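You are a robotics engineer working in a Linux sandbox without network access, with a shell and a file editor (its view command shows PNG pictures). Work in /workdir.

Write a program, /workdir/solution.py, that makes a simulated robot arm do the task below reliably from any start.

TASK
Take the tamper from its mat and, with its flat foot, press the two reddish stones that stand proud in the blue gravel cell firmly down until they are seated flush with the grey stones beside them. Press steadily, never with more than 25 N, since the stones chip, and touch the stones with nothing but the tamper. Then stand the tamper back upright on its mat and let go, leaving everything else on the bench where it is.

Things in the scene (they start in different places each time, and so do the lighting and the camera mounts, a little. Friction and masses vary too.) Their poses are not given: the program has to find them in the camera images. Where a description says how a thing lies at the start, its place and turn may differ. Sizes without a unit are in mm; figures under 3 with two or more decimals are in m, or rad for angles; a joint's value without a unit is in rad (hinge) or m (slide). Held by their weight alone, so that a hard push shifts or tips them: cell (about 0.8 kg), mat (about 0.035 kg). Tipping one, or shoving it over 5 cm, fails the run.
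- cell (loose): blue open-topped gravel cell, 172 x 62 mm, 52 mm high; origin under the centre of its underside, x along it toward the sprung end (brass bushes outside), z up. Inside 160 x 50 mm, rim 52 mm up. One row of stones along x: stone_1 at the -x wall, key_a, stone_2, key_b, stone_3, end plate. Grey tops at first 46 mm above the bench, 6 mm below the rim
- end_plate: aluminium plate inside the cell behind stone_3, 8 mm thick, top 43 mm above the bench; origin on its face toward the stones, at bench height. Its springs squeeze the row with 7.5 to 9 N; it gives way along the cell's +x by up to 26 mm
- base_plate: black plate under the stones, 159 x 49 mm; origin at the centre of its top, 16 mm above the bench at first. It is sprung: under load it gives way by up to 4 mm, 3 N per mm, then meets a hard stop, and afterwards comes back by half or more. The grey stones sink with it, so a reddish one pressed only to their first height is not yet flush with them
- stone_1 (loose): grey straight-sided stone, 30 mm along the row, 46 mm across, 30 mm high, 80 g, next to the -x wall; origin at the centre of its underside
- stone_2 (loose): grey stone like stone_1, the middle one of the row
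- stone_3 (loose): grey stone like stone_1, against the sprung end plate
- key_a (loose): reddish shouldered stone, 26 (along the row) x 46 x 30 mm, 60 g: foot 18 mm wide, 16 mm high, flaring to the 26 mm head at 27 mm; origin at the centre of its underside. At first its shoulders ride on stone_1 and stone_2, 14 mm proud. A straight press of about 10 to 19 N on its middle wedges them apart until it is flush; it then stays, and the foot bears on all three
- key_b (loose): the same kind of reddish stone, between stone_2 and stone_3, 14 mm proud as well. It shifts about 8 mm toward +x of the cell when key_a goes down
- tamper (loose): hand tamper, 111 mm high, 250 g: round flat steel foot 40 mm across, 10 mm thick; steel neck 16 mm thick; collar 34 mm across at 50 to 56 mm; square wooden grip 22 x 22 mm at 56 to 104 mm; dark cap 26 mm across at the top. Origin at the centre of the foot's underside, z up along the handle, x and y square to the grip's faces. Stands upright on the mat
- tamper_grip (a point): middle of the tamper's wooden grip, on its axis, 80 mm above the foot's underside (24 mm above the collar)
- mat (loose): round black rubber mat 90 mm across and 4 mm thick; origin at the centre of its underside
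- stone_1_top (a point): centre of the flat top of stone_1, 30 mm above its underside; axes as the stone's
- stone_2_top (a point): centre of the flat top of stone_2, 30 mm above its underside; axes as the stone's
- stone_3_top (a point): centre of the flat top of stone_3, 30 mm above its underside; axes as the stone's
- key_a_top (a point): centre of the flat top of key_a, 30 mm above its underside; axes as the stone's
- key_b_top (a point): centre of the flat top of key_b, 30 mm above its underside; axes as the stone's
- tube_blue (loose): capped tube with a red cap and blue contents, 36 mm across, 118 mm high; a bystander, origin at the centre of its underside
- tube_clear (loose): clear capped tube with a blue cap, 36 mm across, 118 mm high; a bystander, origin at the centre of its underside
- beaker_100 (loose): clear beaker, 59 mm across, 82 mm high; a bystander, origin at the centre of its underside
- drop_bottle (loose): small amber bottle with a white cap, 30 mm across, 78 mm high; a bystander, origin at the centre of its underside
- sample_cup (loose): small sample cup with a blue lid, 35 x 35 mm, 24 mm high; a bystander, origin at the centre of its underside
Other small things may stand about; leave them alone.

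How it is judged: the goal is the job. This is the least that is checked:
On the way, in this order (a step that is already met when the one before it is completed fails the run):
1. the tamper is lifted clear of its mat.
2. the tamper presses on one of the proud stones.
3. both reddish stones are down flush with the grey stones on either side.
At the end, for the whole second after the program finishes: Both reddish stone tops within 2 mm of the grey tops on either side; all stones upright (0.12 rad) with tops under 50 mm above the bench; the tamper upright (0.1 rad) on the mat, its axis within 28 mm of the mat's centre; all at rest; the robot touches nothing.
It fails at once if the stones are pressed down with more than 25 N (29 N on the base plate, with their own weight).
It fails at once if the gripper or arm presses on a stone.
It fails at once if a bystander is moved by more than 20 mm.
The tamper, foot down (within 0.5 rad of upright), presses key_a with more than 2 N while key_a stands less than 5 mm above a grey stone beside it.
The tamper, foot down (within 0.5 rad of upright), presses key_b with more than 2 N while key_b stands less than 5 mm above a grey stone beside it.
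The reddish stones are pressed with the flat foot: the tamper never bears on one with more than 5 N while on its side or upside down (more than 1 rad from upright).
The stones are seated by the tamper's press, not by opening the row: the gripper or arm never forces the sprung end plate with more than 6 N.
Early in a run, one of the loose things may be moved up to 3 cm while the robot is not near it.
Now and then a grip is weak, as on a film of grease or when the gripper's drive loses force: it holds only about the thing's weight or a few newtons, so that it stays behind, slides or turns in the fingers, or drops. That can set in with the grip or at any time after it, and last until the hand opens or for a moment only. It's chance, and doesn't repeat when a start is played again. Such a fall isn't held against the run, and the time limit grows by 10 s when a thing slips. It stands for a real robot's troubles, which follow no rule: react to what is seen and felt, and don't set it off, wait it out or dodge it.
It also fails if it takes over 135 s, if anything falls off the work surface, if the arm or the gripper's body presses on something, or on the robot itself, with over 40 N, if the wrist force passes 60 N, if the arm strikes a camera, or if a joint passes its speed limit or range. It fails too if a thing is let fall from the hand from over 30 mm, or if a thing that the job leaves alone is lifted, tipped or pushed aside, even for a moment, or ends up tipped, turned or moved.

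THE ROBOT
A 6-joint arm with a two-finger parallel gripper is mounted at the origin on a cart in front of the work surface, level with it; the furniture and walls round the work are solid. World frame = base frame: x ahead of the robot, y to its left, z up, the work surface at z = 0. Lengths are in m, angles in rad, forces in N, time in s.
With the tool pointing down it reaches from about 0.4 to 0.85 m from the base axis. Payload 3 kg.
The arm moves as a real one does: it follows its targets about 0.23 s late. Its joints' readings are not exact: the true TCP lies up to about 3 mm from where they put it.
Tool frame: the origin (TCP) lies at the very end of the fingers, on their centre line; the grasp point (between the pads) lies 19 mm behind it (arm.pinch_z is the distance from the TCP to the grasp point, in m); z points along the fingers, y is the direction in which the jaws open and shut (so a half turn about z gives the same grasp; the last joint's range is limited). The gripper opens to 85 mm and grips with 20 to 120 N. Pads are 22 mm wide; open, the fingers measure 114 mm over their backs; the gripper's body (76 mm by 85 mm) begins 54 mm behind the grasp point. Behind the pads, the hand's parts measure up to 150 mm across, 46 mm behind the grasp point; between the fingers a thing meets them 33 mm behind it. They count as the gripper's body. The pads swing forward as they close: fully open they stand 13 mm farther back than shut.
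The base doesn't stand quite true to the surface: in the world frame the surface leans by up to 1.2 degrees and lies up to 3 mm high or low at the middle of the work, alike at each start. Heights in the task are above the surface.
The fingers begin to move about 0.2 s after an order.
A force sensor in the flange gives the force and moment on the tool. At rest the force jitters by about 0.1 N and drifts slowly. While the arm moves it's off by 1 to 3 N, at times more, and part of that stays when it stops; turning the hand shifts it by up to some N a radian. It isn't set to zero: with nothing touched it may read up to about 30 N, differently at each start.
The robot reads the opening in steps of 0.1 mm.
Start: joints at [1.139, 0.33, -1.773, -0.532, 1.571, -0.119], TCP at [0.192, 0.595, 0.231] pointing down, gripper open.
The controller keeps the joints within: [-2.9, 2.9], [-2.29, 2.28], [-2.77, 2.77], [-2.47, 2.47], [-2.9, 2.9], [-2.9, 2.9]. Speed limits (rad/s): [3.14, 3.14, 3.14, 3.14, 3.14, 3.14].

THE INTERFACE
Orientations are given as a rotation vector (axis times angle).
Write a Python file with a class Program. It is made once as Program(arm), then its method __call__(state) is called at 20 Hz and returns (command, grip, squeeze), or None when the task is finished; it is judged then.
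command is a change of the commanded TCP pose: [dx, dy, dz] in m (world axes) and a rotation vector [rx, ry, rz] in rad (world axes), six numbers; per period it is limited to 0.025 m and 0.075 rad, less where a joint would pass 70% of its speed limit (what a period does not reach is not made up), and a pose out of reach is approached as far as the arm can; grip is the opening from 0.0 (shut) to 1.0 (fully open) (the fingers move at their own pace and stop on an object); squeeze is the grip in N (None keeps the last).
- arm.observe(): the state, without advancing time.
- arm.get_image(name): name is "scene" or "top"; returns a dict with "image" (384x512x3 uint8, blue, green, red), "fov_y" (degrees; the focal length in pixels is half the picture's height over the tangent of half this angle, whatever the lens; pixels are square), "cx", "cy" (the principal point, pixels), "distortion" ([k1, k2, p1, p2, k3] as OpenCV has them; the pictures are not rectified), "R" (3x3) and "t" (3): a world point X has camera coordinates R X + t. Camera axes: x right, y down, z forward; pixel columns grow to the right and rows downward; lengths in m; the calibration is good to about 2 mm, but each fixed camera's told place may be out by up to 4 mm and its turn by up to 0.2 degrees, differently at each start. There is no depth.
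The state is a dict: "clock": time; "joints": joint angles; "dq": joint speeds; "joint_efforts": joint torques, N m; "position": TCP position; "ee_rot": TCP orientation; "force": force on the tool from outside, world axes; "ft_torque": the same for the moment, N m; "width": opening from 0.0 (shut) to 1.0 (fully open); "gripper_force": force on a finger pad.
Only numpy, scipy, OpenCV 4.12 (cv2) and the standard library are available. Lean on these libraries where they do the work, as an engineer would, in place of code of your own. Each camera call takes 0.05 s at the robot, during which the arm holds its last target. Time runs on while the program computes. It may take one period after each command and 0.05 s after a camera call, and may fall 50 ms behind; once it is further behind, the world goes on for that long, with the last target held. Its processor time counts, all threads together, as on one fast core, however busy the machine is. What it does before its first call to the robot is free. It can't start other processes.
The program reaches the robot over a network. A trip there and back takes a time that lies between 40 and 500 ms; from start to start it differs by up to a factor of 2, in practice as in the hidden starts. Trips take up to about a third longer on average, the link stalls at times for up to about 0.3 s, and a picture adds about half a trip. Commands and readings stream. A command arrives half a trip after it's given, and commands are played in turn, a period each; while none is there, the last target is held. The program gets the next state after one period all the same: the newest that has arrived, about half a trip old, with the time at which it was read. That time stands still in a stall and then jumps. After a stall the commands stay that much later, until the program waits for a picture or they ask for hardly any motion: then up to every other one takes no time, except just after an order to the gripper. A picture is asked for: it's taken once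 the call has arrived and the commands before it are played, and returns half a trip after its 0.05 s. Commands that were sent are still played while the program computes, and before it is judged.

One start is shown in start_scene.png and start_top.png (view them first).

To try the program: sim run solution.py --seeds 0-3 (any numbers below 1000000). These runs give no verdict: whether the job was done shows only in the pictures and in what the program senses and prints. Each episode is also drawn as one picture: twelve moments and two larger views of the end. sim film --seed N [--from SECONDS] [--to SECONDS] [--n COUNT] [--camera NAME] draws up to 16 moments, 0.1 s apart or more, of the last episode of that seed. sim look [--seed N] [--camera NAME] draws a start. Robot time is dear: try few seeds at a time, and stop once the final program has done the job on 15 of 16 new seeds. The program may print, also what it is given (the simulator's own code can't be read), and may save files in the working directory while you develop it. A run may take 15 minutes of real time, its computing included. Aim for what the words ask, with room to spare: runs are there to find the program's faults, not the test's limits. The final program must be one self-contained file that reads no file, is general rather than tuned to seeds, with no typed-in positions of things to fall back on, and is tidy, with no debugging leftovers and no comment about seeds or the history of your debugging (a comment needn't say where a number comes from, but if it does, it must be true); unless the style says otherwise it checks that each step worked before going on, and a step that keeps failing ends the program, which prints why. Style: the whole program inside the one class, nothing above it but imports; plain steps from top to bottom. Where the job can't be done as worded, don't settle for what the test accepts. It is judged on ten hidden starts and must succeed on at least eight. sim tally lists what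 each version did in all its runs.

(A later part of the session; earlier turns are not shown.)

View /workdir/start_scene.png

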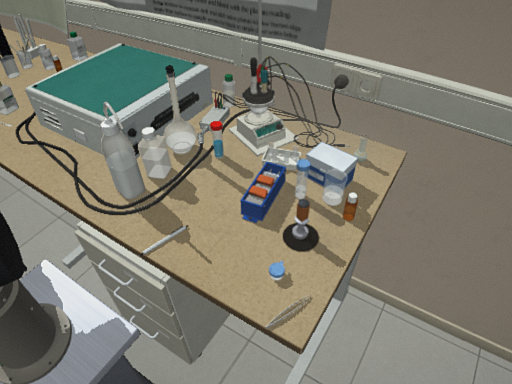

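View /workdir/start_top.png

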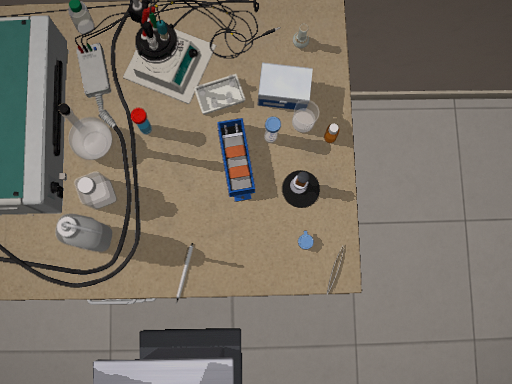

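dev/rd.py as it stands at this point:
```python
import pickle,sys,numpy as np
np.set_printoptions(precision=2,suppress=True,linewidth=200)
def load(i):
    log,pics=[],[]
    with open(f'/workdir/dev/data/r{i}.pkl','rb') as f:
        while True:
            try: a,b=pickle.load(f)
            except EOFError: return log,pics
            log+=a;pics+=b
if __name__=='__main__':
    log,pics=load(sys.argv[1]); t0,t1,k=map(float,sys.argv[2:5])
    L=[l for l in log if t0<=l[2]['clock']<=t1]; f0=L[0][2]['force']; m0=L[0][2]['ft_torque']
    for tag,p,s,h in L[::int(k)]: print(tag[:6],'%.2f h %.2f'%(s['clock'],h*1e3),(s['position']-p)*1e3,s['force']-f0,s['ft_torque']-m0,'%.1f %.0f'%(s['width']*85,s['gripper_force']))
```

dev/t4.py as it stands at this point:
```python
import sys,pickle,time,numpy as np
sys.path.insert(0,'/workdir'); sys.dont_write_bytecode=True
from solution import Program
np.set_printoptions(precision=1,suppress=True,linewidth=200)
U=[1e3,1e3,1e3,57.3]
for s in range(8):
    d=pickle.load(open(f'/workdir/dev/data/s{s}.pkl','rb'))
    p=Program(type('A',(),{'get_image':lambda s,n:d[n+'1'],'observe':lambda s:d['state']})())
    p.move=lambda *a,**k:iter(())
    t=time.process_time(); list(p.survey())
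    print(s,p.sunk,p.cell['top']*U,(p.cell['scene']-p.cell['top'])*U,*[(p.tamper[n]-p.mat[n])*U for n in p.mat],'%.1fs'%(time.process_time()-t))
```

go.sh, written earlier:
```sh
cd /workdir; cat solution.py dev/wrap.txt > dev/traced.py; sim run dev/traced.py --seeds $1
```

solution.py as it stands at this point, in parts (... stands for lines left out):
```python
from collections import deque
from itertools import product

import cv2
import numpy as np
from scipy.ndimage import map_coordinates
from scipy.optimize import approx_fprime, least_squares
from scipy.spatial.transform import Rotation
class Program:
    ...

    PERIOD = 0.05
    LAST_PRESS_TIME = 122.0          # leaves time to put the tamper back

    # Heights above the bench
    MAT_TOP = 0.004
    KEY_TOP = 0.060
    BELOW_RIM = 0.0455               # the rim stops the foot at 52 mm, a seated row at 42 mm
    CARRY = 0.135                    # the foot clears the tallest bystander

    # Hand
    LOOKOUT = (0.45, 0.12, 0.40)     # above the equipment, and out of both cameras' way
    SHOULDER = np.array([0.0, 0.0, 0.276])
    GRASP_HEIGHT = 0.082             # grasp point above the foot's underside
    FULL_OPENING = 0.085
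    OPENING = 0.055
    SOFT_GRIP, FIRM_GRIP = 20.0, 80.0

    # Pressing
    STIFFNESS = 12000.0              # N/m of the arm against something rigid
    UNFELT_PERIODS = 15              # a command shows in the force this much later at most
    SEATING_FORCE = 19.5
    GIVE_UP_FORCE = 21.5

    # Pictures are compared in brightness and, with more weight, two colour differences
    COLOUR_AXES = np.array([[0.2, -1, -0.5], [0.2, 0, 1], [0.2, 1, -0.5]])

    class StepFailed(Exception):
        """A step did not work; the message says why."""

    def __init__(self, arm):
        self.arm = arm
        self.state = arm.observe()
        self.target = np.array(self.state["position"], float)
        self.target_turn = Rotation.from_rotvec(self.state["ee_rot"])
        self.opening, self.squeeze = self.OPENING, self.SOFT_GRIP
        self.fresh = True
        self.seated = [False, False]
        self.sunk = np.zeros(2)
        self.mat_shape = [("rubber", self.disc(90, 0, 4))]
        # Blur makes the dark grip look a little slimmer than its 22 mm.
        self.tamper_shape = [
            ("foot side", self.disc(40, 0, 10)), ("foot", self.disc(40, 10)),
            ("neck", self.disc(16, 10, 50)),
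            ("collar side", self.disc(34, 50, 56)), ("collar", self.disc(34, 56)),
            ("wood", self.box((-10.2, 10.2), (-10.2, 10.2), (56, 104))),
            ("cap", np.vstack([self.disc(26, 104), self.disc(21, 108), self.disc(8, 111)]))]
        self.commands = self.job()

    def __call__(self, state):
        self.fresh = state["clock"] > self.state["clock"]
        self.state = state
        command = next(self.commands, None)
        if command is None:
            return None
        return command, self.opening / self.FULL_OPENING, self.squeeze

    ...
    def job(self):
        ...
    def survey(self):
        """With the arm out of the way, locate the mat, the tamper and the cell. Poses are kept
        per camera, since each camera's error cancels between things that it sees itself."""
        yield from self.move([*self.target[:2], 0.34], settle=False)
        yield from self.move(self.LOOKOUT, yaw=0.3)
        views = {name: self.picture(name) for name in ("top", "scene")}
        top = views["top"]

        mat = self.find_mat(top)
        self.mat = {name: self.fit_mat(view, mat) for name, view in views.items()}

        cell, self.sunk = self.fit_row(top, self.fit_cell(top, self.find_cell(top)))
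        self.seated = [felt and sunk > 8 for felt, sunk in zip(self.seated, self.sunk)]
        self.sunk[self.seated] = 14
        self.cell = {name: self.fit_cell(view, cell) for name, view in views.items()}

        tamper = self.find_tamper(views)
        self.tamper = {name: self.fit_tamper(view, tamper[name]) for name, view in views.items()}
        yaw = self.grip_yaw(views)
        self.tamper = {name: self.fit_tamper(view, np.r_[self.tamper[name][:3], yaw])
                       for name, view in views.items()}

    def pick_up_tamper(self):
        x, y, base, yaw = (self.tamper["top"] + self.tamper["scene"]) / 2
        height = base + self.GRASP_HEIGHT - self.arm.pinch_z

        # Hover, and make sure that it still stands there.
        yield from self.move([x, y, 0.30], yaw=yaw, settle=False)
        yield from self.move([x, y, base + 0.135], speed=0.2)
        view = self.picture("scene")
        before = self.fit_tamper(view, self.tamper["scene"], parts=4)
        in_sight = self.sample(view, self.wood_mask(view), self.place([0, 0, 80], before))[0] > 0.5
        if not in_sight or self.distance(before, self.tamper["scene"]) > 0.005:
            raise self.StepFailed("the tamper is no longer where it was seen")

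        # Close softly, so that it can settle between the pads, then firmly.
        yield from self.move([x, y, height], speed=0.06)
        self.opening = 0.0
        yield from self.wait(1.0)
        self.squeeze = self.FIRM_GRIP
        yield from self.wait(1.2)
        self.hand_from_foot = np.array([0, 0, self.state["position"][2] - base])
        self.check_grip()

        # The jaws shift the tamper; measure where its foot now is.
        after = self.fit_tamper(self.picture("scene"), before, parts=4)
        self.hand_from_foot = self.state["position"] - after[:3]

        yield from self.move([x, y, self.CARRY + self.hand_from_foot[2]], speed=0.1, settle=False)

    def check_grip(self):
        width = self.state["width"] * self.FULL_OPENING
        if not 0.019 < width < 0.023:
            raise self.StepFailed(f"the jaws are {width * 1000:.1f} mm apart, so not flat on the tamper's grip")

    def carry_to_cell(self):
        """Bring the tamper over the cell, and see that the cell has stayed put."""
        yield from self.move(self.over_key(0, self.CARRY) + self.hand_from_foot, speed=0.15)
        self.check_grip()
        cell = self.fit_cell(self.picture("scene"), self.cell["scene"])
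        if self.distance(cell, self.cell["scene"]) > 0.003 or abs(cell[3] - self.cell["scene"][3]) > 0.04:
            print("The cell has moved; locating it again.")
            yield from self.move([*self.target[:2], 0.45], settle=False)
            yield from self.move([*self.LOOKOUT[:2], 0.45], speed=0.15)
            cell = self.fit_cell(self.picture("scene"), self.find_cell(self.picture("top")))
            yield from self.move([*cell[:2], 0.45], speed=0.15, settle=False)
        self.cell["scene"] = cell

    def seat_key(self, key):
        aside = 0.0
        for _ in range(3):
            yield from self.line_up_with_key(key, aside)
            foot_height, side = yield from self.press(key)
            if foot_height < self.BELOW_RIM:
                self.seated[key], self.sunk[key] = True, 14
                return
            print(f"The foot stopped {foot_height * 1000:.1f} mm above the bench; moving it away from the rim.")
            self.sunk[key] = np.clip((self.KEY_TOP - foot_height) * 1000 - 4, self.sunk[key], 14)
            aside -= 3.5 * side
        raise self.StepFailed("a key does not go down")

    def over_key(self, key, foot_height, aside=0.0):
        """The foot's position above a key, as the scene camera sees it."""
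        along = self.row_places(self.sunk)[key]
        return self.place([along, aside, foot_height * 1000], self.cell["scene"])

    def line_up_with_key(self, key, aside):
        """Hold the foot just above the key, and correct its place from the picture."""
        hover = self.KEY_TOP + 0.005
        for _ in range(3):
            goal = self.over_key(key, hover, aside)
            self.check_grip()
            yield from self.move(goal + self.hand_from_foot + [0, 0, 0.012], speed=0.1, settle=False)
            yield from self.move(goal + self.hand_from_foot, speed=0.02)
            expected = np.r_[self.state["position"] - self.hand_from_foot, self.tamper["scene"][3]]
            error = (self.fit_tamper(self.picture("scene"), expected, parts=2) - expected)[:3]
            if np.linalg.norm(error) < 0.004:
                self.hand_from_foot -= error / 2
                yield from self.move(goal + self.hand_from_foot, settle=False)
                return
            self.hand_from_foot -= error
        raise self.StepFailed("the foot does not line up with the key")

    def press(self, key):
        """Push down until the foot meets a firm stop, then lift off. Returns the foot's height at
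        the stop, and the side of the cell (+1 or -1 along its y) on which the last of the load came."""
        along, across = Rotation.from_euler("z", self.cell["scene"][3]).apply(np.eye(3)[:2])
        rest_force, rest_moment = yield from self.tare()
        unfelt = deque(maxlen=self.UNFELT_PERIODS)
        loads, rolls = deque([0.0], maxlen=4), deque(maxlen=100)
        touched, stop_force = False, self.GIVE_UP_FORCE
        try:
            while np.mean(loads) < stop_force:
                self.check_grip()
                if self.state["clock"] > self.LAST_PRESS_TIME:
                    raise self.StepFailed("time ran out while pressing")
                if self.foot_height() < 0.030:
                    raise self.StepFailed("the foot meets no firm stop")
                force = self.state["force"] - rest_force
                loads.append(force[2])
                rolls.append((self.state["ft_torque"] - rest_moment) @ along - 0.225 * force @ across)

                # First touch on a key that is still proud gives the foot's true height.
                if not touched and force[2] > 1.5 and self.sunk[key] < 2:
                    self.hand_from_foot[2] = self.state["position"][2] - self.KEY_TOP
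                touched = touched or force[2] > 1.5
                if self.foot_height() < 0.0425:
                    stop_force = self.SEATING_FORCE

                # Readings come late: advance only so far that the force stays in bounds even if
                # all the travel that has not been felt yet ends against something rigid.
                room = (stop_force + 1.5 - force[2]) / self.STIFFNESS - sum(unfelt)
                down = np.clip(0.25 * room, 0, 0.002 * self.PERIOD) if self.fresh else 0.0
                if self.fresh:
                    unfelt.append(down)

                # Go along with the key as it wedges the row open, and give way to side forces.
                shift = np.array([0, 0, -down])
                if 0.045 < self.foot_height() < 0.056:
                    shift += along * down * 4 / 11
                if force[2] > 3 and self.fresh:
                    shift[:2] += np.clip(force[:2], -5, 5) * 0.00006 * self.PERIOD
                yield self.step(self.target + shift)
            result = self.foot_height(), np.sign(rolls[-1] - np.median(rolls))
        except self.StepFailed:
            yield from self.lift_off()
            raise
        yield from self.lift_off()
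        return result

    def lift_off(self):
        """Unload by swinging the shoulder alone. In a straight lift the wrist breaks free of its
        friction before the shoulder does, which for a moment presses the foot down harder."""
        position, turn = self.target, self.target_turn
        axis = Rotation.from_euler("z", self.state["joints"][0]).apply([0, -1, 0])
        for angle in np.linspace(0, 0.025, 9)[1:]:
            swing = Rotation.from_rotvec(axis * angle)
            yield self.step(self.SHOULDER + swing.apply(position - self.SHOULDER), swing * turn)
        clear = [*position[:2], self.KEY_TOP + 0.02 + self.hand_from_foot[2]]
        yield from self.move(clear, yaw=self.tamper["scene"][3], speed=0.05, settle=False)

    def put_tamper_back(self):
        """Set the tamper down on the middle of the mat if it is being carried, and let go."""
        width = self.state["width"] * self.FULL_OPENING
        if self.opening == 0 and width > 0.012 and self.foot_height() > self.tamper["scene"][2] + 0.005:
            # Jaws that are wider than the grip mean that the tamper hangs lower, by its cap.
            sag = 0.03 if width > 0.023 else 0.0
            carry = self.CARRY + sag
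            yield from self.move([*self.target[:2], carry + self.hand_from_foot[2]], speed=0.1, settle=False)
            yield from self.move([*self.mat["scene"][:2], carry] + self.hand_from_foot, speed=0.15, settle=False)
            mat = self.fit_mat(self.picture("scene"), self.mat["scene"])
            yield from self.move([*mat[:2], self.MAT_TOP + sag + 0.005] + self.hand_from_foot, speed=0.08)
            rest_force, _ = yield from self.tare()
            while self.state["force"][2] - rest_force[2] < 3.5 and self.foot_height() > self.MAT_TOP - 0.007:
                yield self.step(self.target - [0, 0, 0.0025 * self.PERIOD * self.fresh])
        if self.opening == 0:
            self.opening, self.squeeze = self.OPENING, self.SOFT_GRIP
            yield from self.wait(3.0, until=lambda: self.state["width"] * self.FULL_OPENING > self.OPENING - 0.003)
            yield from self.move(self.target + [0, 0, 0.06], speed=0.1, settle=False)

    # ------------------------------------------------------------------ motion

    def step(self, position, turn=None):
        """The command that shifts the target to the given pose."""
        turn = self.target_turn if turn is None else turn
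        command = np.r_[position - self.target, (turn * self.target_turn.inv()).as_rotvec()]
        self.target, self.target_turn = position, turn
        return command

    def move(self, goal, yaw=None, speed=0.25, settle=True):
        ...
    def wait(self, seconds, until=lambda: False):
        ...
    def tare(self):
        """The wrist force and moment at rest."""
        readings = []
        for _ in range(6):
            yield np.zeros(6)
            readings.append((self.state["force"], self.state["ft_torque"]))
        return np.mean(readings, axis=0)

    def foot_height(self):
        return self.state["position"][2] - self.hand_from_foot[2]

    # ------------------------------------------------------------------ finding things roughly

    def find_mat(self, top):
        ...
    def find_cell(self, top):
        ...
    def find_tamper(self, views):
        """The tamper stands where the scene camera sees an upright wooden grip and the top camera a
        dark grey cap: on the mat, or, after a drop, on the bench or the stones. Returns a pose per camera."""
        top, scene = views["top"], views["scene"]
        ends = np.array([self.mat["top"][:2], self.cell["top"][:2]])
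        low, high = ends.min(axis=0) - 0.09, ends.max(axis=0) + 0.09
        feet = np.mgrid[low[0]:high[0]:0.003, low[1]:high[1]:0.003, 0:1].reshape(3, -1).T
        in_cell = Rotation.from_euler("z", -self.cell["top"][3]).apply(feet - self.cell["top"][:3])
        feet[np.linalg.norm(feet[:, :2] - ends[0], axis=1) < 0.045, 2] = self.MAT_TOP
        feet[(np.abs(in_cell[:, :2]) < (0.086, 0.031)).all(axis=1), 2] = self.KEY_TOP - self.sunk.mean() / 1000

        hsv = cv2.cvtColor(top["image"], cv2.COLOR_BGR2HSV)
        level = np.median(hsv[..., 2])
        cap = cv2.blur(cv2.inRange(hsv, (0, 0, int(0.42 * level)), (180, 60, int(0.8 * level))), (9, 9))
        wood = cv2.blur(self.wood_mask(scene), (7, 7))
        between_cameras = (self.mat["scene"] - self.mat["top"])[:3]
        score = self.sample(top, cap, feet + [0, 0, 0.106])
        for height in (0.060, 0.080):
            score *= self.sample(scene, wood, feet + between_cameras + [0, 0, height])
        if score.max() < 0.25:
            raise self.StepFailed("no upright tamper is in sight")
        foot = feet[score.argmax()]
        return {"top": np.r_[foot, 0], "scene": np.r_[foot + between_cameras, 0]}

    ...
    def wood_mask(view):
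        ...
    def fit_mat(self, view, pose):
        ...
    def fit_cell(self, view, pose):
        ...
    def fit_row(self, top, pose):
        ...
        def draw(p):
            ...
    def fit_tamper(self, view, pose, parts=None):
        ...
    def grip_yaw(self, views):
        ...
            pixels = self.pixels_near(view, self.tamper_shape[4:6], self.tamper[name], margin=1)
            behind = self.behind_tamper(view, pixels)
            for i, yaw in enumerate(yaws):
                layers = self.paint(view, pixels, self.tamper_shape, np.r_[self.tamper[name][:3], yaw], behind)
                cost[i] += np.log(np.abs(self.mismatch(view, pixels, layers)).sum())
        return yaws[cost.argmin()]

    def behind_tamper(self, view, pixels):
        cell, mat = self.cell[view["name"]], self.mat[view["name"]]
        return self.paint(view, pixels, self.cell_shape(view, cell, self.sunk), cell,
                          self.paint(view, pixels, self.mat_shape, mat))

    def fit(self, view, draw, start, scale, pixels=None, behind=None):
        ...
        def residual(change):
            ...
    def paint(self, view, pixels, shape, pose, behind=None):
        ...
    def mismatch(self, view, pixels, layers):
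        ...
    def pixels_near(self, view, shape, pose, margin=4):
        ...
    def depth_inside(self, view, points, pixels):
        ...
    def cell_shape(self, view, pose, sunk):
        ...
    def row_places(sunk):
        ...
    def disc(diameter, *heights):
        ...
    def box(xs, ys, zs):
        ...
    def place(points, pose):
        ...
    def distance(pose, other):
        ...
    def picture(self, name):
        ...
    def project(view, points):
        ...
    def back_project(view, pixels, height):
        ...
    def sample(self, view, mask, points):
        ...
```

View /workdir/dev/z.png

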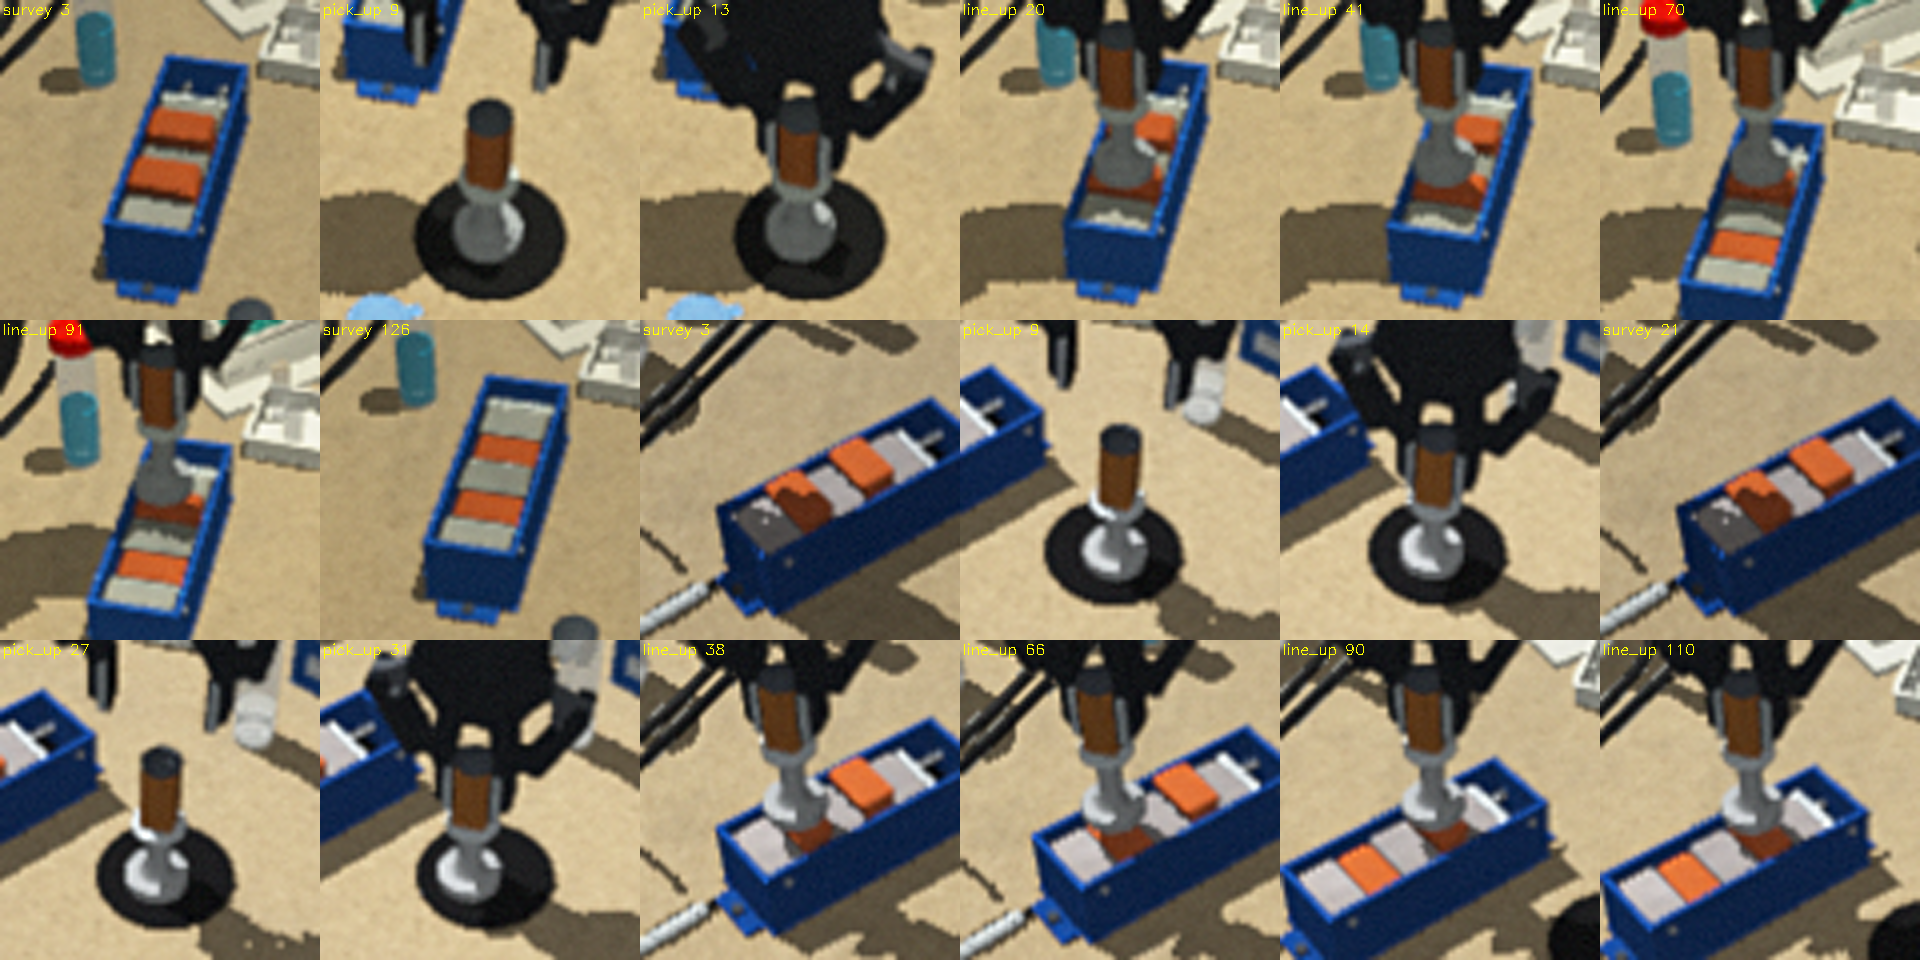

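```bash
cd /workdir/dev; cat > t5.py <<'E'
from rd import *
log,_=load(sys.argv[1])
idx=[i for i in range(1,len(log)) if log[i][0]=='lift_off' and log[i-1][0]=='press']
for n in map(int,sys.argv[2:]):
    i=idx[n]; j=i-1
    while log[j][0]=='press': j-=1
    f0=log[j+5][2]['force']; q0=log[i][2]['joints']; print()
    for tag,p,s,h in log[i-8:i+18]: print(tag[:4],'%.2f h %.2f cmd %.2f'%(s['clock'],h*1e3,p[2]*1e3),s['force']-f0,(s['joints']-q0)[:4]*1e3,s['joint_efforts'][:4])
E
python3 t5.py 190767 1 3
```

```text

pres 66.62 h 41.85 cmd 104.92 [-1.38 -0.66 18.28] [-0.01 -0.63  0.1   1.03] [13.96  6.01 -5.06 -9.49]
pres 66.67 h 41.86 cmd 104.90 [-1.11 -0.86 17.88] [-0.   -0.64  0.07  0.98] [13.95  6.15 -5.06 -9.49]
pres 66.72 h 41.86 cmd 104.88 [-1.48 -0.77 17.72] [-0.   -0.63  0.05  0.93] [13.95  6.37 -5.05 -9.51]
pres 66.77 h 41.86 cmd 104.85 [-1.29 -0.76 17.6 ] [-0.01 -0.64  0.03  0.89] [13.94  6.53 -5.05 -9.51]
pres 66.82 h 41.86 cmd 104.84 [-1.5  -0.57 17.78] [-0.01 -0.64 -0.    0.86] [13.91  6.71 -5.04 -9.53]
pres 66.87 h 41.85 cmd 104.82 [-1.28 -0.55 17.53] [-0.01 -0.63 -0.03  0.81] [13.87  6.85 -5.02 -9.51]
pres 66.92 h 41.82 cmd 104.82 [-1.53 -0.92 19.94] [-0.01 -0.51 -0.01  0.69] [13.87  2.3  -5.11 -9.31]
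pres 66.97 h 41.71 cmd 104.82 [-3.46  0.32 23.52] [ 0.   -0.1  -0.    0.19] [13.86  2.39 -5.18 -8.45]
lift 67.02 h 41.70 cmd 106.57 [-3.75  0.31 25.  ] [0. 0. 0. 0.] [13.83  3.02 -5.25 -8.52]
lift 67.07 h 41.68 cmd 108.33 [-4.34  0.66 25.32] [ 0.01  0.04 -0.01 -0.06] [13.82  3.14 -5.3  -8.55]
lift 67.12 h 41.68 cmd 110.08 [-4.64  0.64 25.55] [ 0.    0.06 -0.01 -0.12] [13.81  3.23 -5.39 -8.52]
lift 67.17 h 41.69 cmd 111.84 [-4.56  0.79 25.88] [ 0.    0.08 -0.01 -0.17] [13.78  3.29 -5.44 -8.52]
lift 67.22 h 41.69 cmd 113.60 [-4.5   0.93 26.26] [ 0.01  0.1  -0.01 -0.22] [13.78  3.34 -5.52 -8.55]
lift 67.27 h 41.67 cmd 115.36 [-4.85  0.87 26.35] [ 0.01  0.14 -0.02 -0.28] [13.75  3.44 -5.61 -8.55]
lift 67.32 h 41.68 cmd 117.12 [-5.52  0.95 26.71] [ 0.01  0.18 -0.01 -0.35] [13.71  3.45 -5.71 -8.59]
lift 67.37 h 41.69 cmd 118.89 [-5.3   0.87 26.61] [ 0.    0.19 -0.   -0.41] [13.7   3.54 -5.75 -8.57]
lift 67.42 h 41.68 cmd 119.43 [-5.74  1.04 27.09] [-0.    0.21 -0.   -0.46] [13.68  3.33 -5.84 -8.61]
lift 67.46 h 41.67 cmd 121.00 [-5.54  1.05 26.58] [-0.    0.23 -0.   -0.45] [13.67 -0.73 -5.87 -8.64]
lift 67.52 h 41.68 cmd 123.49 [-5.44  1.05 26.56] [ 0.01  0.21 -0.02 -0.47] [ 13.66 -11.92  -5.89  -8.66]
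lift 67.57 h 41.68 cmd 126.68 [-5.42  1.17 26.56] [-0.01  0.21 -0.01 -0.47] [ 13.66 -25.03  -5.91  -8.68]
lift 67.62 h 41.68 cmd 130.32 [-5.6   1.07 26.48] [ 0.01  0.21 -0.01 -0.47] [ 13.66 -40.2   -5.92  -8.68]
lift 67.67 h 41.68 cmd 134.11 [-5.5   0.83 26.62] [ 0.    0.21 -0.01 -0.46] [ 13.64 -56.81  -5.9   -8.7 ]
lift 67.72 h 41.93 cmd 137.75 [-3.58  0.22 14.2 ] [-0.02 -0.49 -0.31 -0.32] [ 13.66 -60.44  -3.01  -8.69]
lift 67.77 h 42.33 cmd 140.95 [ 0.26 -0.67  3.96] [-0.01 -1.91 -1.24 -0.25] [ 13.63 -65.98  -0.27  -8.7 ]
lift 67.82 h 43.24 cmd 143.43 [-0.06  0.   -0.49] [-0.01 -4.03 -1.9  -0.16] [ 13.39 -70.13   1.73  -8.44]
lift 67.87 h 44.99 cmd 145.01 [ 0.57 -0.79 -0.71] [-0.   -7.36 -2.21 -0.18] [ 12.82 -69.68   2.13  -7.17]

pres 111.50 h 43.42 cmd 105.88 [-3.07 -1.69 15.66] [-0.01 -0.72  0.14  1.49] [ 14.97   0.68  -2.28 -10.63]
pres 111.55 h 43.42 cmd 105.85 [-3.07 -1.43 15.82] [-0.02 -0.72  0.09  1.38] [ 14.92   1.07  -2.25 -10.65]
pres 111.60 h 43.41 cmd 105.81 [-3.33 -1.74 15.59] [-0.01 -0.71  0.02  1.27] [ 14.9    1.45  -2.25 -10.66]
pres 111.65 h 43.40 cmd 105.79 [-3.63 -1.61 15.98] [ 0.   -0.68 -0.02  1.15] [ 14.87  -2.15  -2.31 -10.63]
pres 111.70 h 43.29 cmd 105.79 [-5.74 -0.22 21.37] [-0.01 -0.26 -0.01  0.56] [14.83 -2.5  -2.57 -9.56]
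pres 111.75 h 43.27 cmd 105.79 [-6.28  0.6  23.21] [-0.   -0.13  0.    0.31] [14.79 -1.82 -2.72 -9.68]
pres 111.80 h 43.27 cmd 105.79 [-6.39  0.55 23.81] [ 0.01 -0.09  0.    0.2 ] [14.75 -1.6  -2.86 -9.69]
pres 111.85 h 43.26 cmd 105.79 [-6.84  0.74 23.97] [ 0.01 -0.03 -0.    0.09] [14.71 -1.49 -3.01 -9.72]
lift 111.90 h 43.26 cmd 107.69 [-6.89  0.84 24.36] [0. 0. 0. 0.] [14.69 -1.4  -3.16 -9.74]
lift 111.95 h 43.25 cmd 109.59 [-7.21  1.02 24.89] [ 0.    0.05 -0.01 -0.1 ] [14.64 -1.26 -3.36 -9.75]
lift 112.00 h 43.25 cmd 111.49 [-7.66  1.17 25.06] [ 0.01  0.09 -0.   -0.2 ] [14.59 -1.13 -3.48 -9.75]
lift 112.05 h 43.25 cmd 113.40 [-7.84  1.38 25.35] [ 0.02  0.13 -0.01 -0.3 ] [14.54 -1.02 -3.65 -9.77]
lift 112.10 h 43.25 cmd 115.30 [-8.33  0.98 25.91] [ 0.01  0.17 -0.02 -0.41] [14.48 -0.92 -3.81 -9.78]
lift 112.14 h 43.25 cmd 117.21 [-8.64  1.26 25.99] [ 0.02  0.22 -0.   -0.49] [14.48 -0.86 -3.98 -9.79]
lift 112.20 h 43.25 cmd 119.12 [-8.79  1.45 26.14] [ 0.    0.24 -0.   -0.56] [14.42 -0.84 -4.15 -9.83]
lift 112.25 h 43.25 cmd 121.03 [-8.92  1.42 26.21] [ 0.02  0.25 -0.01 -0.61] [14.41 -0.89 -4.35 -9.87]
lift 112.30 h 43.24 cmd 121.61 [-9.07  1.36 25.93] [ 0.03  0.27 -0.02 -0.64] [14.37 -1.28 -4.51 -9.91]
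lift 112.34 h 43.25 cmd 123.30 [-9.07  1.21 25.87] [ 0.01  0.27 -0.   -0.65] [14.37 -5.4  -4.61 -9.96]
lift 112.40 h 43.24 cmd 125.92 [-9.17  1.27 25.71] [-0.    0.27 -0.01 -0.64] [ 14.35 -16.67  -4.68  -9.98]
lift 112.45 h 43.25 cmd 129.23 [-9.1   1.45 25.72] [ 0.01  0.28 -0.   -0.66] [ 14.36 -29.82  -4.75 -10.02]
lift 112.50 h 43.25 cmd 132.89 [-9.06  1.48 25.65] [ 0.02  0.27 -0.01 -0.66] [ 14.34 -45.06  -4.77 -10.02]
lift 112.55 h 43.25 cmd 136.56 [-8.94  1.46 25.69] [ 0.    0.27 -0.01 -0.66] [ 14.33 -61.66  -4.76 -10.04]
lift 112.60 h 43.36 cmd 139.86 [-1.96 -1.37 10.35] [-0.01 -0.36 -0.6  -0.55] [ 14.35 -67.41  -0.16 -10.04]
lift 112.65 h 43.93 cmd 142.49 [-1.06 -1.52  6.27] [-0.   -1.81 -1.32 -0.53] [ 14.35 -69.96   0.66 -10.02]
lift 112.70 h 45.02 cmd 144.17 [-1.57 -0.61  3.28] [-0.01 -4.   -1.85 -0.46] [ 14.24 -72.58   2.35  -9.91]
lift 112.75 h 46.68 cmd 144.75 [-0.57 -0.22 -1.11] [ 0.01 -6.97 -2.19 -0.43] [ 13.74 -75.5    3.65  -8.67]
```

```bash
cd /workdir; python3 - <<'E'
s=open('solution.py').read()
def rep(a,b):
    global s
    assert s.count(a)==1,a
    s=s.replace(a,b)
def between(a,b,new):
    global s
    i=s.index(a); j=s.index(b,i); s=s[:i]+new+s[j:]
rep("from collections import deque\n","")
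between("    BELOW_RIM =","    # Pictures are compared",'''    RIM_TOP = 0.052
    SEATED_TOP = 0.042               # of a seated row, with the base plate on its stop
    CARRY = 0.135                    # the foot clears the tallest bystander

    # Arm and hand
    LOOKOUT = (0.45, 0.12, 0.40)     # above the equipment, and out of both cameras' way
    SHOULDER = np.array([0.0, 0.0, 0.276])
    WRIST_FROM_TCP = np.array([-0.232, 0.0, 0.227])   # the wrist's pitch axis, in the arm's plane
    GRASP_HEIGHT = 0.082             # grasp point above the foot's underside
    SENSOR_HEIGHT = 0.225            # force sensor above the foot's underside
    FULL_OPENING, OPENING = 0.085, 0.055
    SOFT_GRIP, FIRM_GRIP = 20.0, 80.0

    # Forces at which a press is ended; readings come late, so a few newtons more are reached
    SEATING_FORCE = 13.5
    GIVE_UP_FORCE = 21.0

''')
rep("        self.fresh = True\n        self.seated = [False, False]\n        self.sunk = np.zeros(2)\n",
'''        self.fresh = True                # the newest state is not a repeat of the one before
        self.slipped = False             # the grip has been weak since it was taken
        self.sunk = np.zeros(2)
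        self.wedged = [False, False]     # the key's shoulders have passed the grey stones
        self.seated = [False, False]
        self.mat = self.cell = self.tamper = None    # a pose for each camera
        self.hand_from_foot = None       # the TCP as read, less the foot as the scene camera sees it
        self.set_down_height = None      # of the TCP, with the foot safely just above the mat
''')
rep("        self.state = state\n","        self.state = state\n        self.slipped |= state[\"gripper_force\"] < self.FIRM_GRIP / 2\n")
rep("        self.sunk[self.seated] = 14\n","        self.wedged = [felt and sunk > 8 for felt, sunk in zip(self.wedged, self.sunk)]\n        self.sunk[self.seated] = 14\n")
rep("        height = base + self.GRASP_HEIGHT - self.arm.pinch_z\n","")
between("        # Close softly","    def carry_to_cell",'''        yield from self.take_grip(x, y, base)
        self.check_grip()

        # The jaws shift the tamper; measure where its foot now is.
        after = self.fit_tamper(self.picture("scene"), before, parts=4)
        self.hand_from_foot = self.state["position"] - after[:3]
        self.check_grip()

        yield from self.move([x, y, self.CARRY + self.hand_from_foot[2]], speed=0.1, settle=False)

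    def take_grip(self, x, y, base):
        """Grip the tamper that stands on the given height: softly, so that it can settle between
        the pads, then firmly. The height of stones is less sure than the mat's, so leave room there."""
        doubt = 0.003 if base > self.MAT_TOP else 0.0
        yield from self.move([x, y, base + doubt + self.GRASP_HEIGHT - self.arm.pinch_z], speed=0.06)
        self.opening = 0.0
        yield from self.wait(1.0)
        self.squeeze = self.FIRM_GRIP
        yield from self.wait(1.6, until=lambda: self.state["gripper_force"] > 0.9 * self.FIRM_GRIP)
        self.slipped = False
        yield from self.wait(0.3)
        self.hand_from_foot[2] = self.state["position"][2] - base
        self.set_down_height = self.MAT_TOP + self.hand_from_foot[2] + 0.002 + doubt

    def let_go(self):
        self.opening, self.squeeze = self.OPENING, self.SOFT_GRIP
        yield from self.wait(3.0, until=lambda: self.width() > self.OPENING - 0.003)

    def check_grip(self, must_be_firm=True):
        if not 0.019 < self.width() < 0.023:
            raise self.StepFailed(f"the jaws are {self.width() * 1000:.1f} mm apart, not flat on the tamper's grip")
        if must_be_firm and self.slipped:
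            raise self.StepFailed("the grip has gone weak")

''')
rep("self.hand_from_foot = None       #","self.hand_from_foot = np.zeros(3)    #")
between("    def seat_key","    def over_key",'''    def seat_key(self, key):
        aside = 0.0
        for _ in range(4):
            yield from self.line_up_with_key(key, aside)
            try:
                aside -= 3 * (yield from self.press(key))
                if self.slipped:
                    print("The grip has gone weak; gripping the tamper anew where it stands.")
                    yield from self.let_go()
                    yield from self.move(self.target + [0, 0, 0.015], settle=False)
                    yield from self.take_grip(*self.target[:2], self.KEY_TOP - self.sunk[key] / 1000)
            except self.StepFailed:
                yield from self.lift_off()
                raise
            yield from self.lift_off()
            if self.seated[key]:
                return
            print(f"Key {'ab'[key]} is not seated yet.")
        raise self.StepFailed(f"key {'ab'[key]} does not go down")

''')
rep("        hover = self.KEY_TOP + 0.005\n","        hover = max(self.KEY_TOP - self.sunk[key] / 1000, self.RIM_TOP) + 0.005\n")
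rep("            goal = self.over_key(key, hover, aside)\n            self.check_grip()","            goal = self.over_key(key, hover, aside)\n            self.check_grip(must_be_firm=False)")
between("    def press(","    def lift_off",'''    def press(self, key):
        """Push down until the key is seated, the foot is blocked or the grip goes weak.
        Returns the side of the cell (+1 or -1 along its y) whose rim caught the foot, or else 0."""
        along, across = Rotation.from_euler("z", self.cell["scene"][3]).apply(np.eye(3)[:2])
        rest_force, rest_moment = yield from self.tare()
        loads, rolls = [], []
        while not self.slipped:
            if self.state["clock"] > self.LAST_PRESS_TIME:
                raise self.StepFailed("time ran out while pressing")
            if self.foot_height() < self.SEATED_TOP - 0.012:
                raise self.StepFailed("the foot meets no firm stop")
            force = self.state["force"] - rest_force
            load = force[2]

            # The first touch on a key that is still proud gives the foot's true height.
            if load > 2 and not loads and self.sunk[key] < 2:
                self.hand_from_foot[2] = self.state["position"][2] - self.KEY_TOP
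            to_go = self.foot_height() - self.SEATED_TOP
            if load > 2:
                loads.append(load)
                rolls.append((self.state["ft_torque"] - rest_moment) @ along - self.SENSOR_HEIGHT * force @ across)
            if load > 7:
                self.sunk[key] = np.clip(14 - to_go * 1000, self.sunk[key], 14)

            # The load collapses as the shoulders pass, and rises again once the foot bears on all three stones.
            if len(loads) > 20 and to_go < 0.008 and load < 0.65 * np.median(loads[-40:]):
                self.wedged[key] = True
            if (self.wedged[key] or to_go < 0.001) and to_go < 0.006 and load > self.SEATING_FORCE:
                self.seated[key], self.sunk[key] = True, 14
                return 0
            if load > self.GIVE_UP_FORCE:
                on_rim = abs(self.foot_height() - self.RIM_TOP) < 0.002
                return np.sign(rolls[-1] - np.median(rolls[-80:])) if on_rim else 0

            # Slow down as the load grows and near the end, but never to a creep, in which the joints stick and jump.
            speed = np.interp(load, (2, 8, 14, 20), (0.002, 0.0012, 0.0008, 0.0004))
            if to_go < (0.008 if self.wedged[key] else 0.005):
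                speed = min(speed, 0.0005)

            # Go along with the key as it wedges the row open, leaning on it slightly, and yield to other side forces.
            way = np.array([0.0, 0.0, -1.0])
            if load > 3 and not self.wedged[key] and to_go < 0.015:
                way += along * 4 / 11
                force = force + 1.5 * along
            if load > 3:
                way[:2] += np.clip(0.07 * force[:2], -0.25, 0.25)
            yield self.shift_foot(way * speed * self.PERIOD * self.fresh)
        self.check_grip(must_be_firm=False)
        return 0

    def shift_foot(self, shift):
        """The command that shifts the foot a little with the elbow held still. In a straight press the
        elbow would hardly turn, and its friction would then drag the foot off its line."""
        plane = Rotation.from_euler("z", self.state["joints"][0])
        axes = plane.apply([[0, 0, 1], [0, 1, 0], [0, 1, 0]])
        pivots = np.array([self.SHOULDER, self.SHOULDER, self.target + plane.apply(self.WRIST_FROM_TCP)])
        shaft = np.array([0, 0, self.hand_from_foot[2]])
        turn = np.linalg.solve(np.cross(axes, self.target - shaft - pivots).T, shift) @ axes
        return self.step(self.target + shift + np.cross(turn, shaft), Rotation.from_rotvec(turn) * self.target_turn)

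''')
rep('yaw=self.tamper["scene"][3], speed=0.05, settle=False)','yaw=self.tamper["scene"][3], speed=0.05)')
between("    def put_tamper_back","    # ------------------------------------------------------------------ motion",'''    def put_tamper_back(self):
        """Set the tamper down on the middle of the mat if it is being carried, and let go."""
        if self.opening > 0:
            return
        if self.width() > 0.012 and self.foot_height() > self.tamper["scene"][2] + 0.005:
            yield from self.move([*self.target[:2], self.CARRY + self.hand_from_foot[2]], speed=0.1, settle=False)
            yield from self.move([*self.mat["scene"][:2], self.CARRY] + self.hand_from_foot, speed=0.15, settle=False)
            yield from self.move([*self.target[:2], self.set_down_height + 0.045], speed=0.1)

            # See that the mat is still there, and whether the tamper has slid down in the jaws.
            view = self.picture("scene")
            self.mat["scene"] = self.fit_mat(view, self.mat["scene"])
            sag = self.measure_sag(view)
            height = self.set_down_height + (sag + 0.003 if self.slipped or sag > 0.005 else 0.0)
            yield from self.move([*(self.mat["scene"][:2] + self.hand_from_foot[:2]), height], speed=0.05)

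            rest_force, _ = yield from self.tare()
            while self.state["force"][2] - rest_force[2] < 2.5 and self.target[2] > height - 0.014 and self.width() > 0.012:
                yield self.shift_foot(np.array([0, 0, -0.001]) * self.PERIOD * self.fresh)
        yield from self.let_go()
        yield from self.move(self.target + [0, 0, 0.06], speed=0.1, settle=False)

''')
rep("    def foot_height(self):",'''    def width(self):
        return self.state["width"] * self.FULL_OPENING

    def foot_height(self):''')
rep("    def behind_tamper(",'''    def measure_sag(self, view):
        """How much lower the carried tamper hangs than when it was gripped."""
        pose = np.r_[self.state["position"] - self.hand_from_foot, self.tamper["scene"][3]]
        pixels = self.pixels_near(view, [("foot", self.disc(40, -40, 10))], pose, margin=2)
        behind = self.behind_tamper(view, pixels)
        return min(np.arange(0, 0.041, 0.002), key=lambda sag: np.abs(self.mismatch(
            view, pixels, self.paint(view, pixels, self.tamper_shape, pose - [0, 0, sag, 0], behind))).sum())

    def behind_tamper(''')
rep('''        feet[(np.abs(in_cell[:, :2]) < (0.086, 0.031)).all(axis=1), 2] = self.KEY_TOP - self.sunk.mean() / 1000
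''','''        on_cell = (np.abs(in_cell[:, :2]) < (0.086, 0.031)).all(axis=1)
        nearest_key = (in_cell[on_cell, 0] * 1000 > np.mean(self.row_places(self.sunk)[:2])).astype(int)
        feet[on_cell, 2] = self.KEY_TOP - self.sunk[nearest_key] / 1000
''')
open('solution.py','w').write(s)
w=open('dev/wrap.txt').read()
w=w.replace("r and 'h %.1f side %d'%(r[0]*1e3,r[1])","r,'h %.1f'%(self.foot_height()*1e3),self.wedged,self.seated")
w=w.replace("        elif name!='lift_off':","        elif name=='lift_off': print(o,'PEAK %.1f'%(max(l[2]['force'][2] for l in self.log[n:])-self.f0),'hmin %.1f'%(1e3*min(l[3] for l in self.log[n:])),'after %.1f'%(self.state['force'][2]-self.f0))\n        else:")
w=w.replace("if len(F)>9: F-=","if len(F)>9: self.f0=F[3:9,2].mean(); F-=")
w=w.replace("    n1=n2=0","    def measure_sag(self,v):\n        r=super().measure_sag(v); print('      sag',r,self.mat['scene'][:2]*1e3); return r\n    n1=n2=0")
open('dev/wrap.txt','w').write(w)
E
OMP_NUM_THREADS=1 python3 dev/t4.py | tail -1 && time bash dev/go.sh 1-3
```

```text
7 [0.  0.4] [ 548.7 -156.7    0.   347.6] [-4.3 -0.8  0.   0.4] [-6.8  1.6  4.  39.9] [-6.3  1.7  4.  39.9] 1.4s
seed 1: ran (136.22 s, 1.13 s of it while the program computed)
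  peaks (forces smoothed over 0.04 s; joint_speed as a share of its limit): {'wrist_N': 23.91, 'joint_speed': 0.33}
  printed:
    id 190767
      3.2 survey sunk [0.  0.7] cell [ 583.4 -114.6    0.    20.6] mat [ 437.9 -260.2] tamper [-2.9  0.3  4.  15.6]
     14.9 pick_up_tamper [-1.9 -2.  63.8] w 21.0
     16.8 carry_to_cell [-1.9 -2.  63.8] w 21.0
     20.2 line_up_with_key [-0.8 -1.6 63.8] w 21.0
     47.1 press peak [ 3.9  3.1 18.2] 0 h 43.0 [True, False] [True, False] [-0.8 -1.6 65.7]
     48.9 lift_off PEAK 15.6 hmin 42.8 after -0.6
     51.7 line_up_with_key [-0.8 -2.4 65.7] w 21.0
     75.0 press peak [ 3.   5.7 21. ] 0 h 46.8 [True, False] [True, False] [-0.8 -2.4 64.6]
     76.7 lift_off PEAK 21.2 hmin 45.6 after -0.7
    Key b is not seated yet.
     79.2 line_up_with_key [-0.8 -2.2 64.6] w 21.0
     92.2 press peak [ 9.3  2.2 20.9] 0 h 43.6 [True, False] [True, False] [-0.8 -2.2 64.6]
     93.9 lift_off PEAK 23.4 hmin 43.6 after -0.2
    Key b is not seated yet.
     96.4 line_up_with_key [-0.4 -2.2 64.6] w 21.0
    109.9 press peak [ 8.9  3.7 20.8] 0 h 43.6 [True, False] [True, False] [-0.4 -2.2 64.6]
    111.6 lift_off PEAK 23.6 hmin 43.6 after -0.8
    Key b is not seated yet.
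    114.1 line_up_with_key [-0.2 -1.5 64.6] w 21.0
    123.7 lift_off PEAK 12.8 hmin 45.6 after -0.5
    Step failed: time ran out while pressing.
          sag 0.002 [ 442.2 -264. ]
    134.6 put_tamper_back peak [ 7.4  5.9 16.1] None h 4.0 [True, False] [True, False] [-0.2 -1.5 64.6]
    Stopped: no time for another look, 1 of 2 keys felt seated.
    held width 21.0..21.0 force 78..81
seed 2: ran (94.32 s, 2.26 s of it while the program computed)
  peaks (forces smoothed over 0.04 s; joint_speed as a share of its limit): {'wrist_N': 14.18, 'joint_speed': 0.35}
  printed:
    id 177732
      3.3 survey sunk [0.  0.5] cell [ 506.8 -116.6    0.   341.4] mat [ 536.5 -251.1] tamper [-7.4 -3.9  4.  16.2]
     15.4 pick_up_tamper [ 2.9 -5.6 63.8] w 21.0
     17.4 carry_to_cell [ 2.9 -5.6 63.8] w 21.0
     20.9 line_up_with_key [ 3.5 -5.  63.8] w 21.0
     47.1 press peak [ 3.5  2.6 16.5] 0 h 43.4 [True, False] [True, False] [ 3.5 -5.  63.1]
     49.0 lift_off PEAK 17.0 hmin 43.2 after -0.3
     51.9 line_up_with_key [ 4.5 -4.8 63.1] w 21.0
     75.1 press peak [ 3.6  2.  17.4] 0 h 45.0 [True, True] [True, True] [ 4.5 -4.8 62.1]
     76.9 lift_off PEAK 14.0 hmin 44.8 after -0.9
          sag 0.002 [ 531.4 -248.7]
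     87.2 put_tamper_back peak [ 7.   4.6 15.1] None h 5.3 [True, True] [True, True] [ 4.5 -4.8 62.1]
     90.6 survey sunk [14. 14.] cell [ 506.9 -116.8    0.   341.5] mat [ 536.5 -251.1] tamper [ 0.5  0.4  4.  16.2]
    Both keys are seated and the tamper stands on its mat.
    held width 21.0..21.0 force 78..80
seed 3: ran (114.67 s, 3.38 s of it while the program computed)
  peaks (forces smoothed over 0.04 s; joint_speed as a share of its limit): {'wrist_N': 12.79, 'joint_speed': 0.3}
  printed:
    id 184941
      3.3 survey sunk [0.  0.4] cell [ 583.4 -181.     0.     4. ] mat [ 597.5 -376.3] tamper [ 2.4 -1.5  4.   8.3]
    Step failed: the grip has gone weak.
     17.5 put_tamper_back peak [0.3 0.5 2.2] None h 4.0 [False, False] [False, False] [ 0.   0.  63.9]
     21.4 survey sunk [0.  0.4] cell [ 583.4 -181.     0.     4. ] mat [ 597.4 -376.2] tamper [ 2.  -0.6  4.   5.4]
     34.1 pick_up_tamper [-1.4 -3.1 64. ] w 21.0
     36.4 carry_to_cell [-1.4 -3.1 64. ] w 21.0
     40.1 line_up_with_key [-0.3 -2.8 64. ] w 21.0
     64.6 press peak [ 3.7  2.  15. ] 0 h 43.2 [True, False] [True, False] [-0.3 -2.8 62.9]
     66.5 lift_off PEAK 14.8 hmin 43.0 after -1.3
     69.7 line_up_with_key [ 0.7 -2.6 62.9] w 21.0
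     93.8 press peak [ 4.2  4.3 15.9] 0 h 44.4 [True, True] [True, True] [ 0.7 -2.6 62.1]
     95.6 lift_off PEAK 14.3 hmin 44.2 after -0.7
          sag 0.004 [ 600.8 -370.4]
    107.0 put_tamper_back peak [ 3.9  3.8 11.4] None h 5.2 [True, True] [True, True] [ 0.7 -2.6 62.1]
    110.8 survey sunk [14. 14.] cell [ 583.3 -181.3    0.     4. ] mat [ 597.4 -376.2] tamper [2.6 1.5 4.  5.6]
    Both keys are seated and the tamper stands on its mat.
    held width 21.0..21.0 force 78..80
seed 1 drawn, picture: /workdir/pics/film_16_1.png
seed 2 drawn, picture: /workdir/pics/film_16_2.png
seed 3 drawn, picture: /workdir/pics/film_16_3.png
3 run

real	4m35.997s
user	0m0.043s
sys	0m0.008s
```

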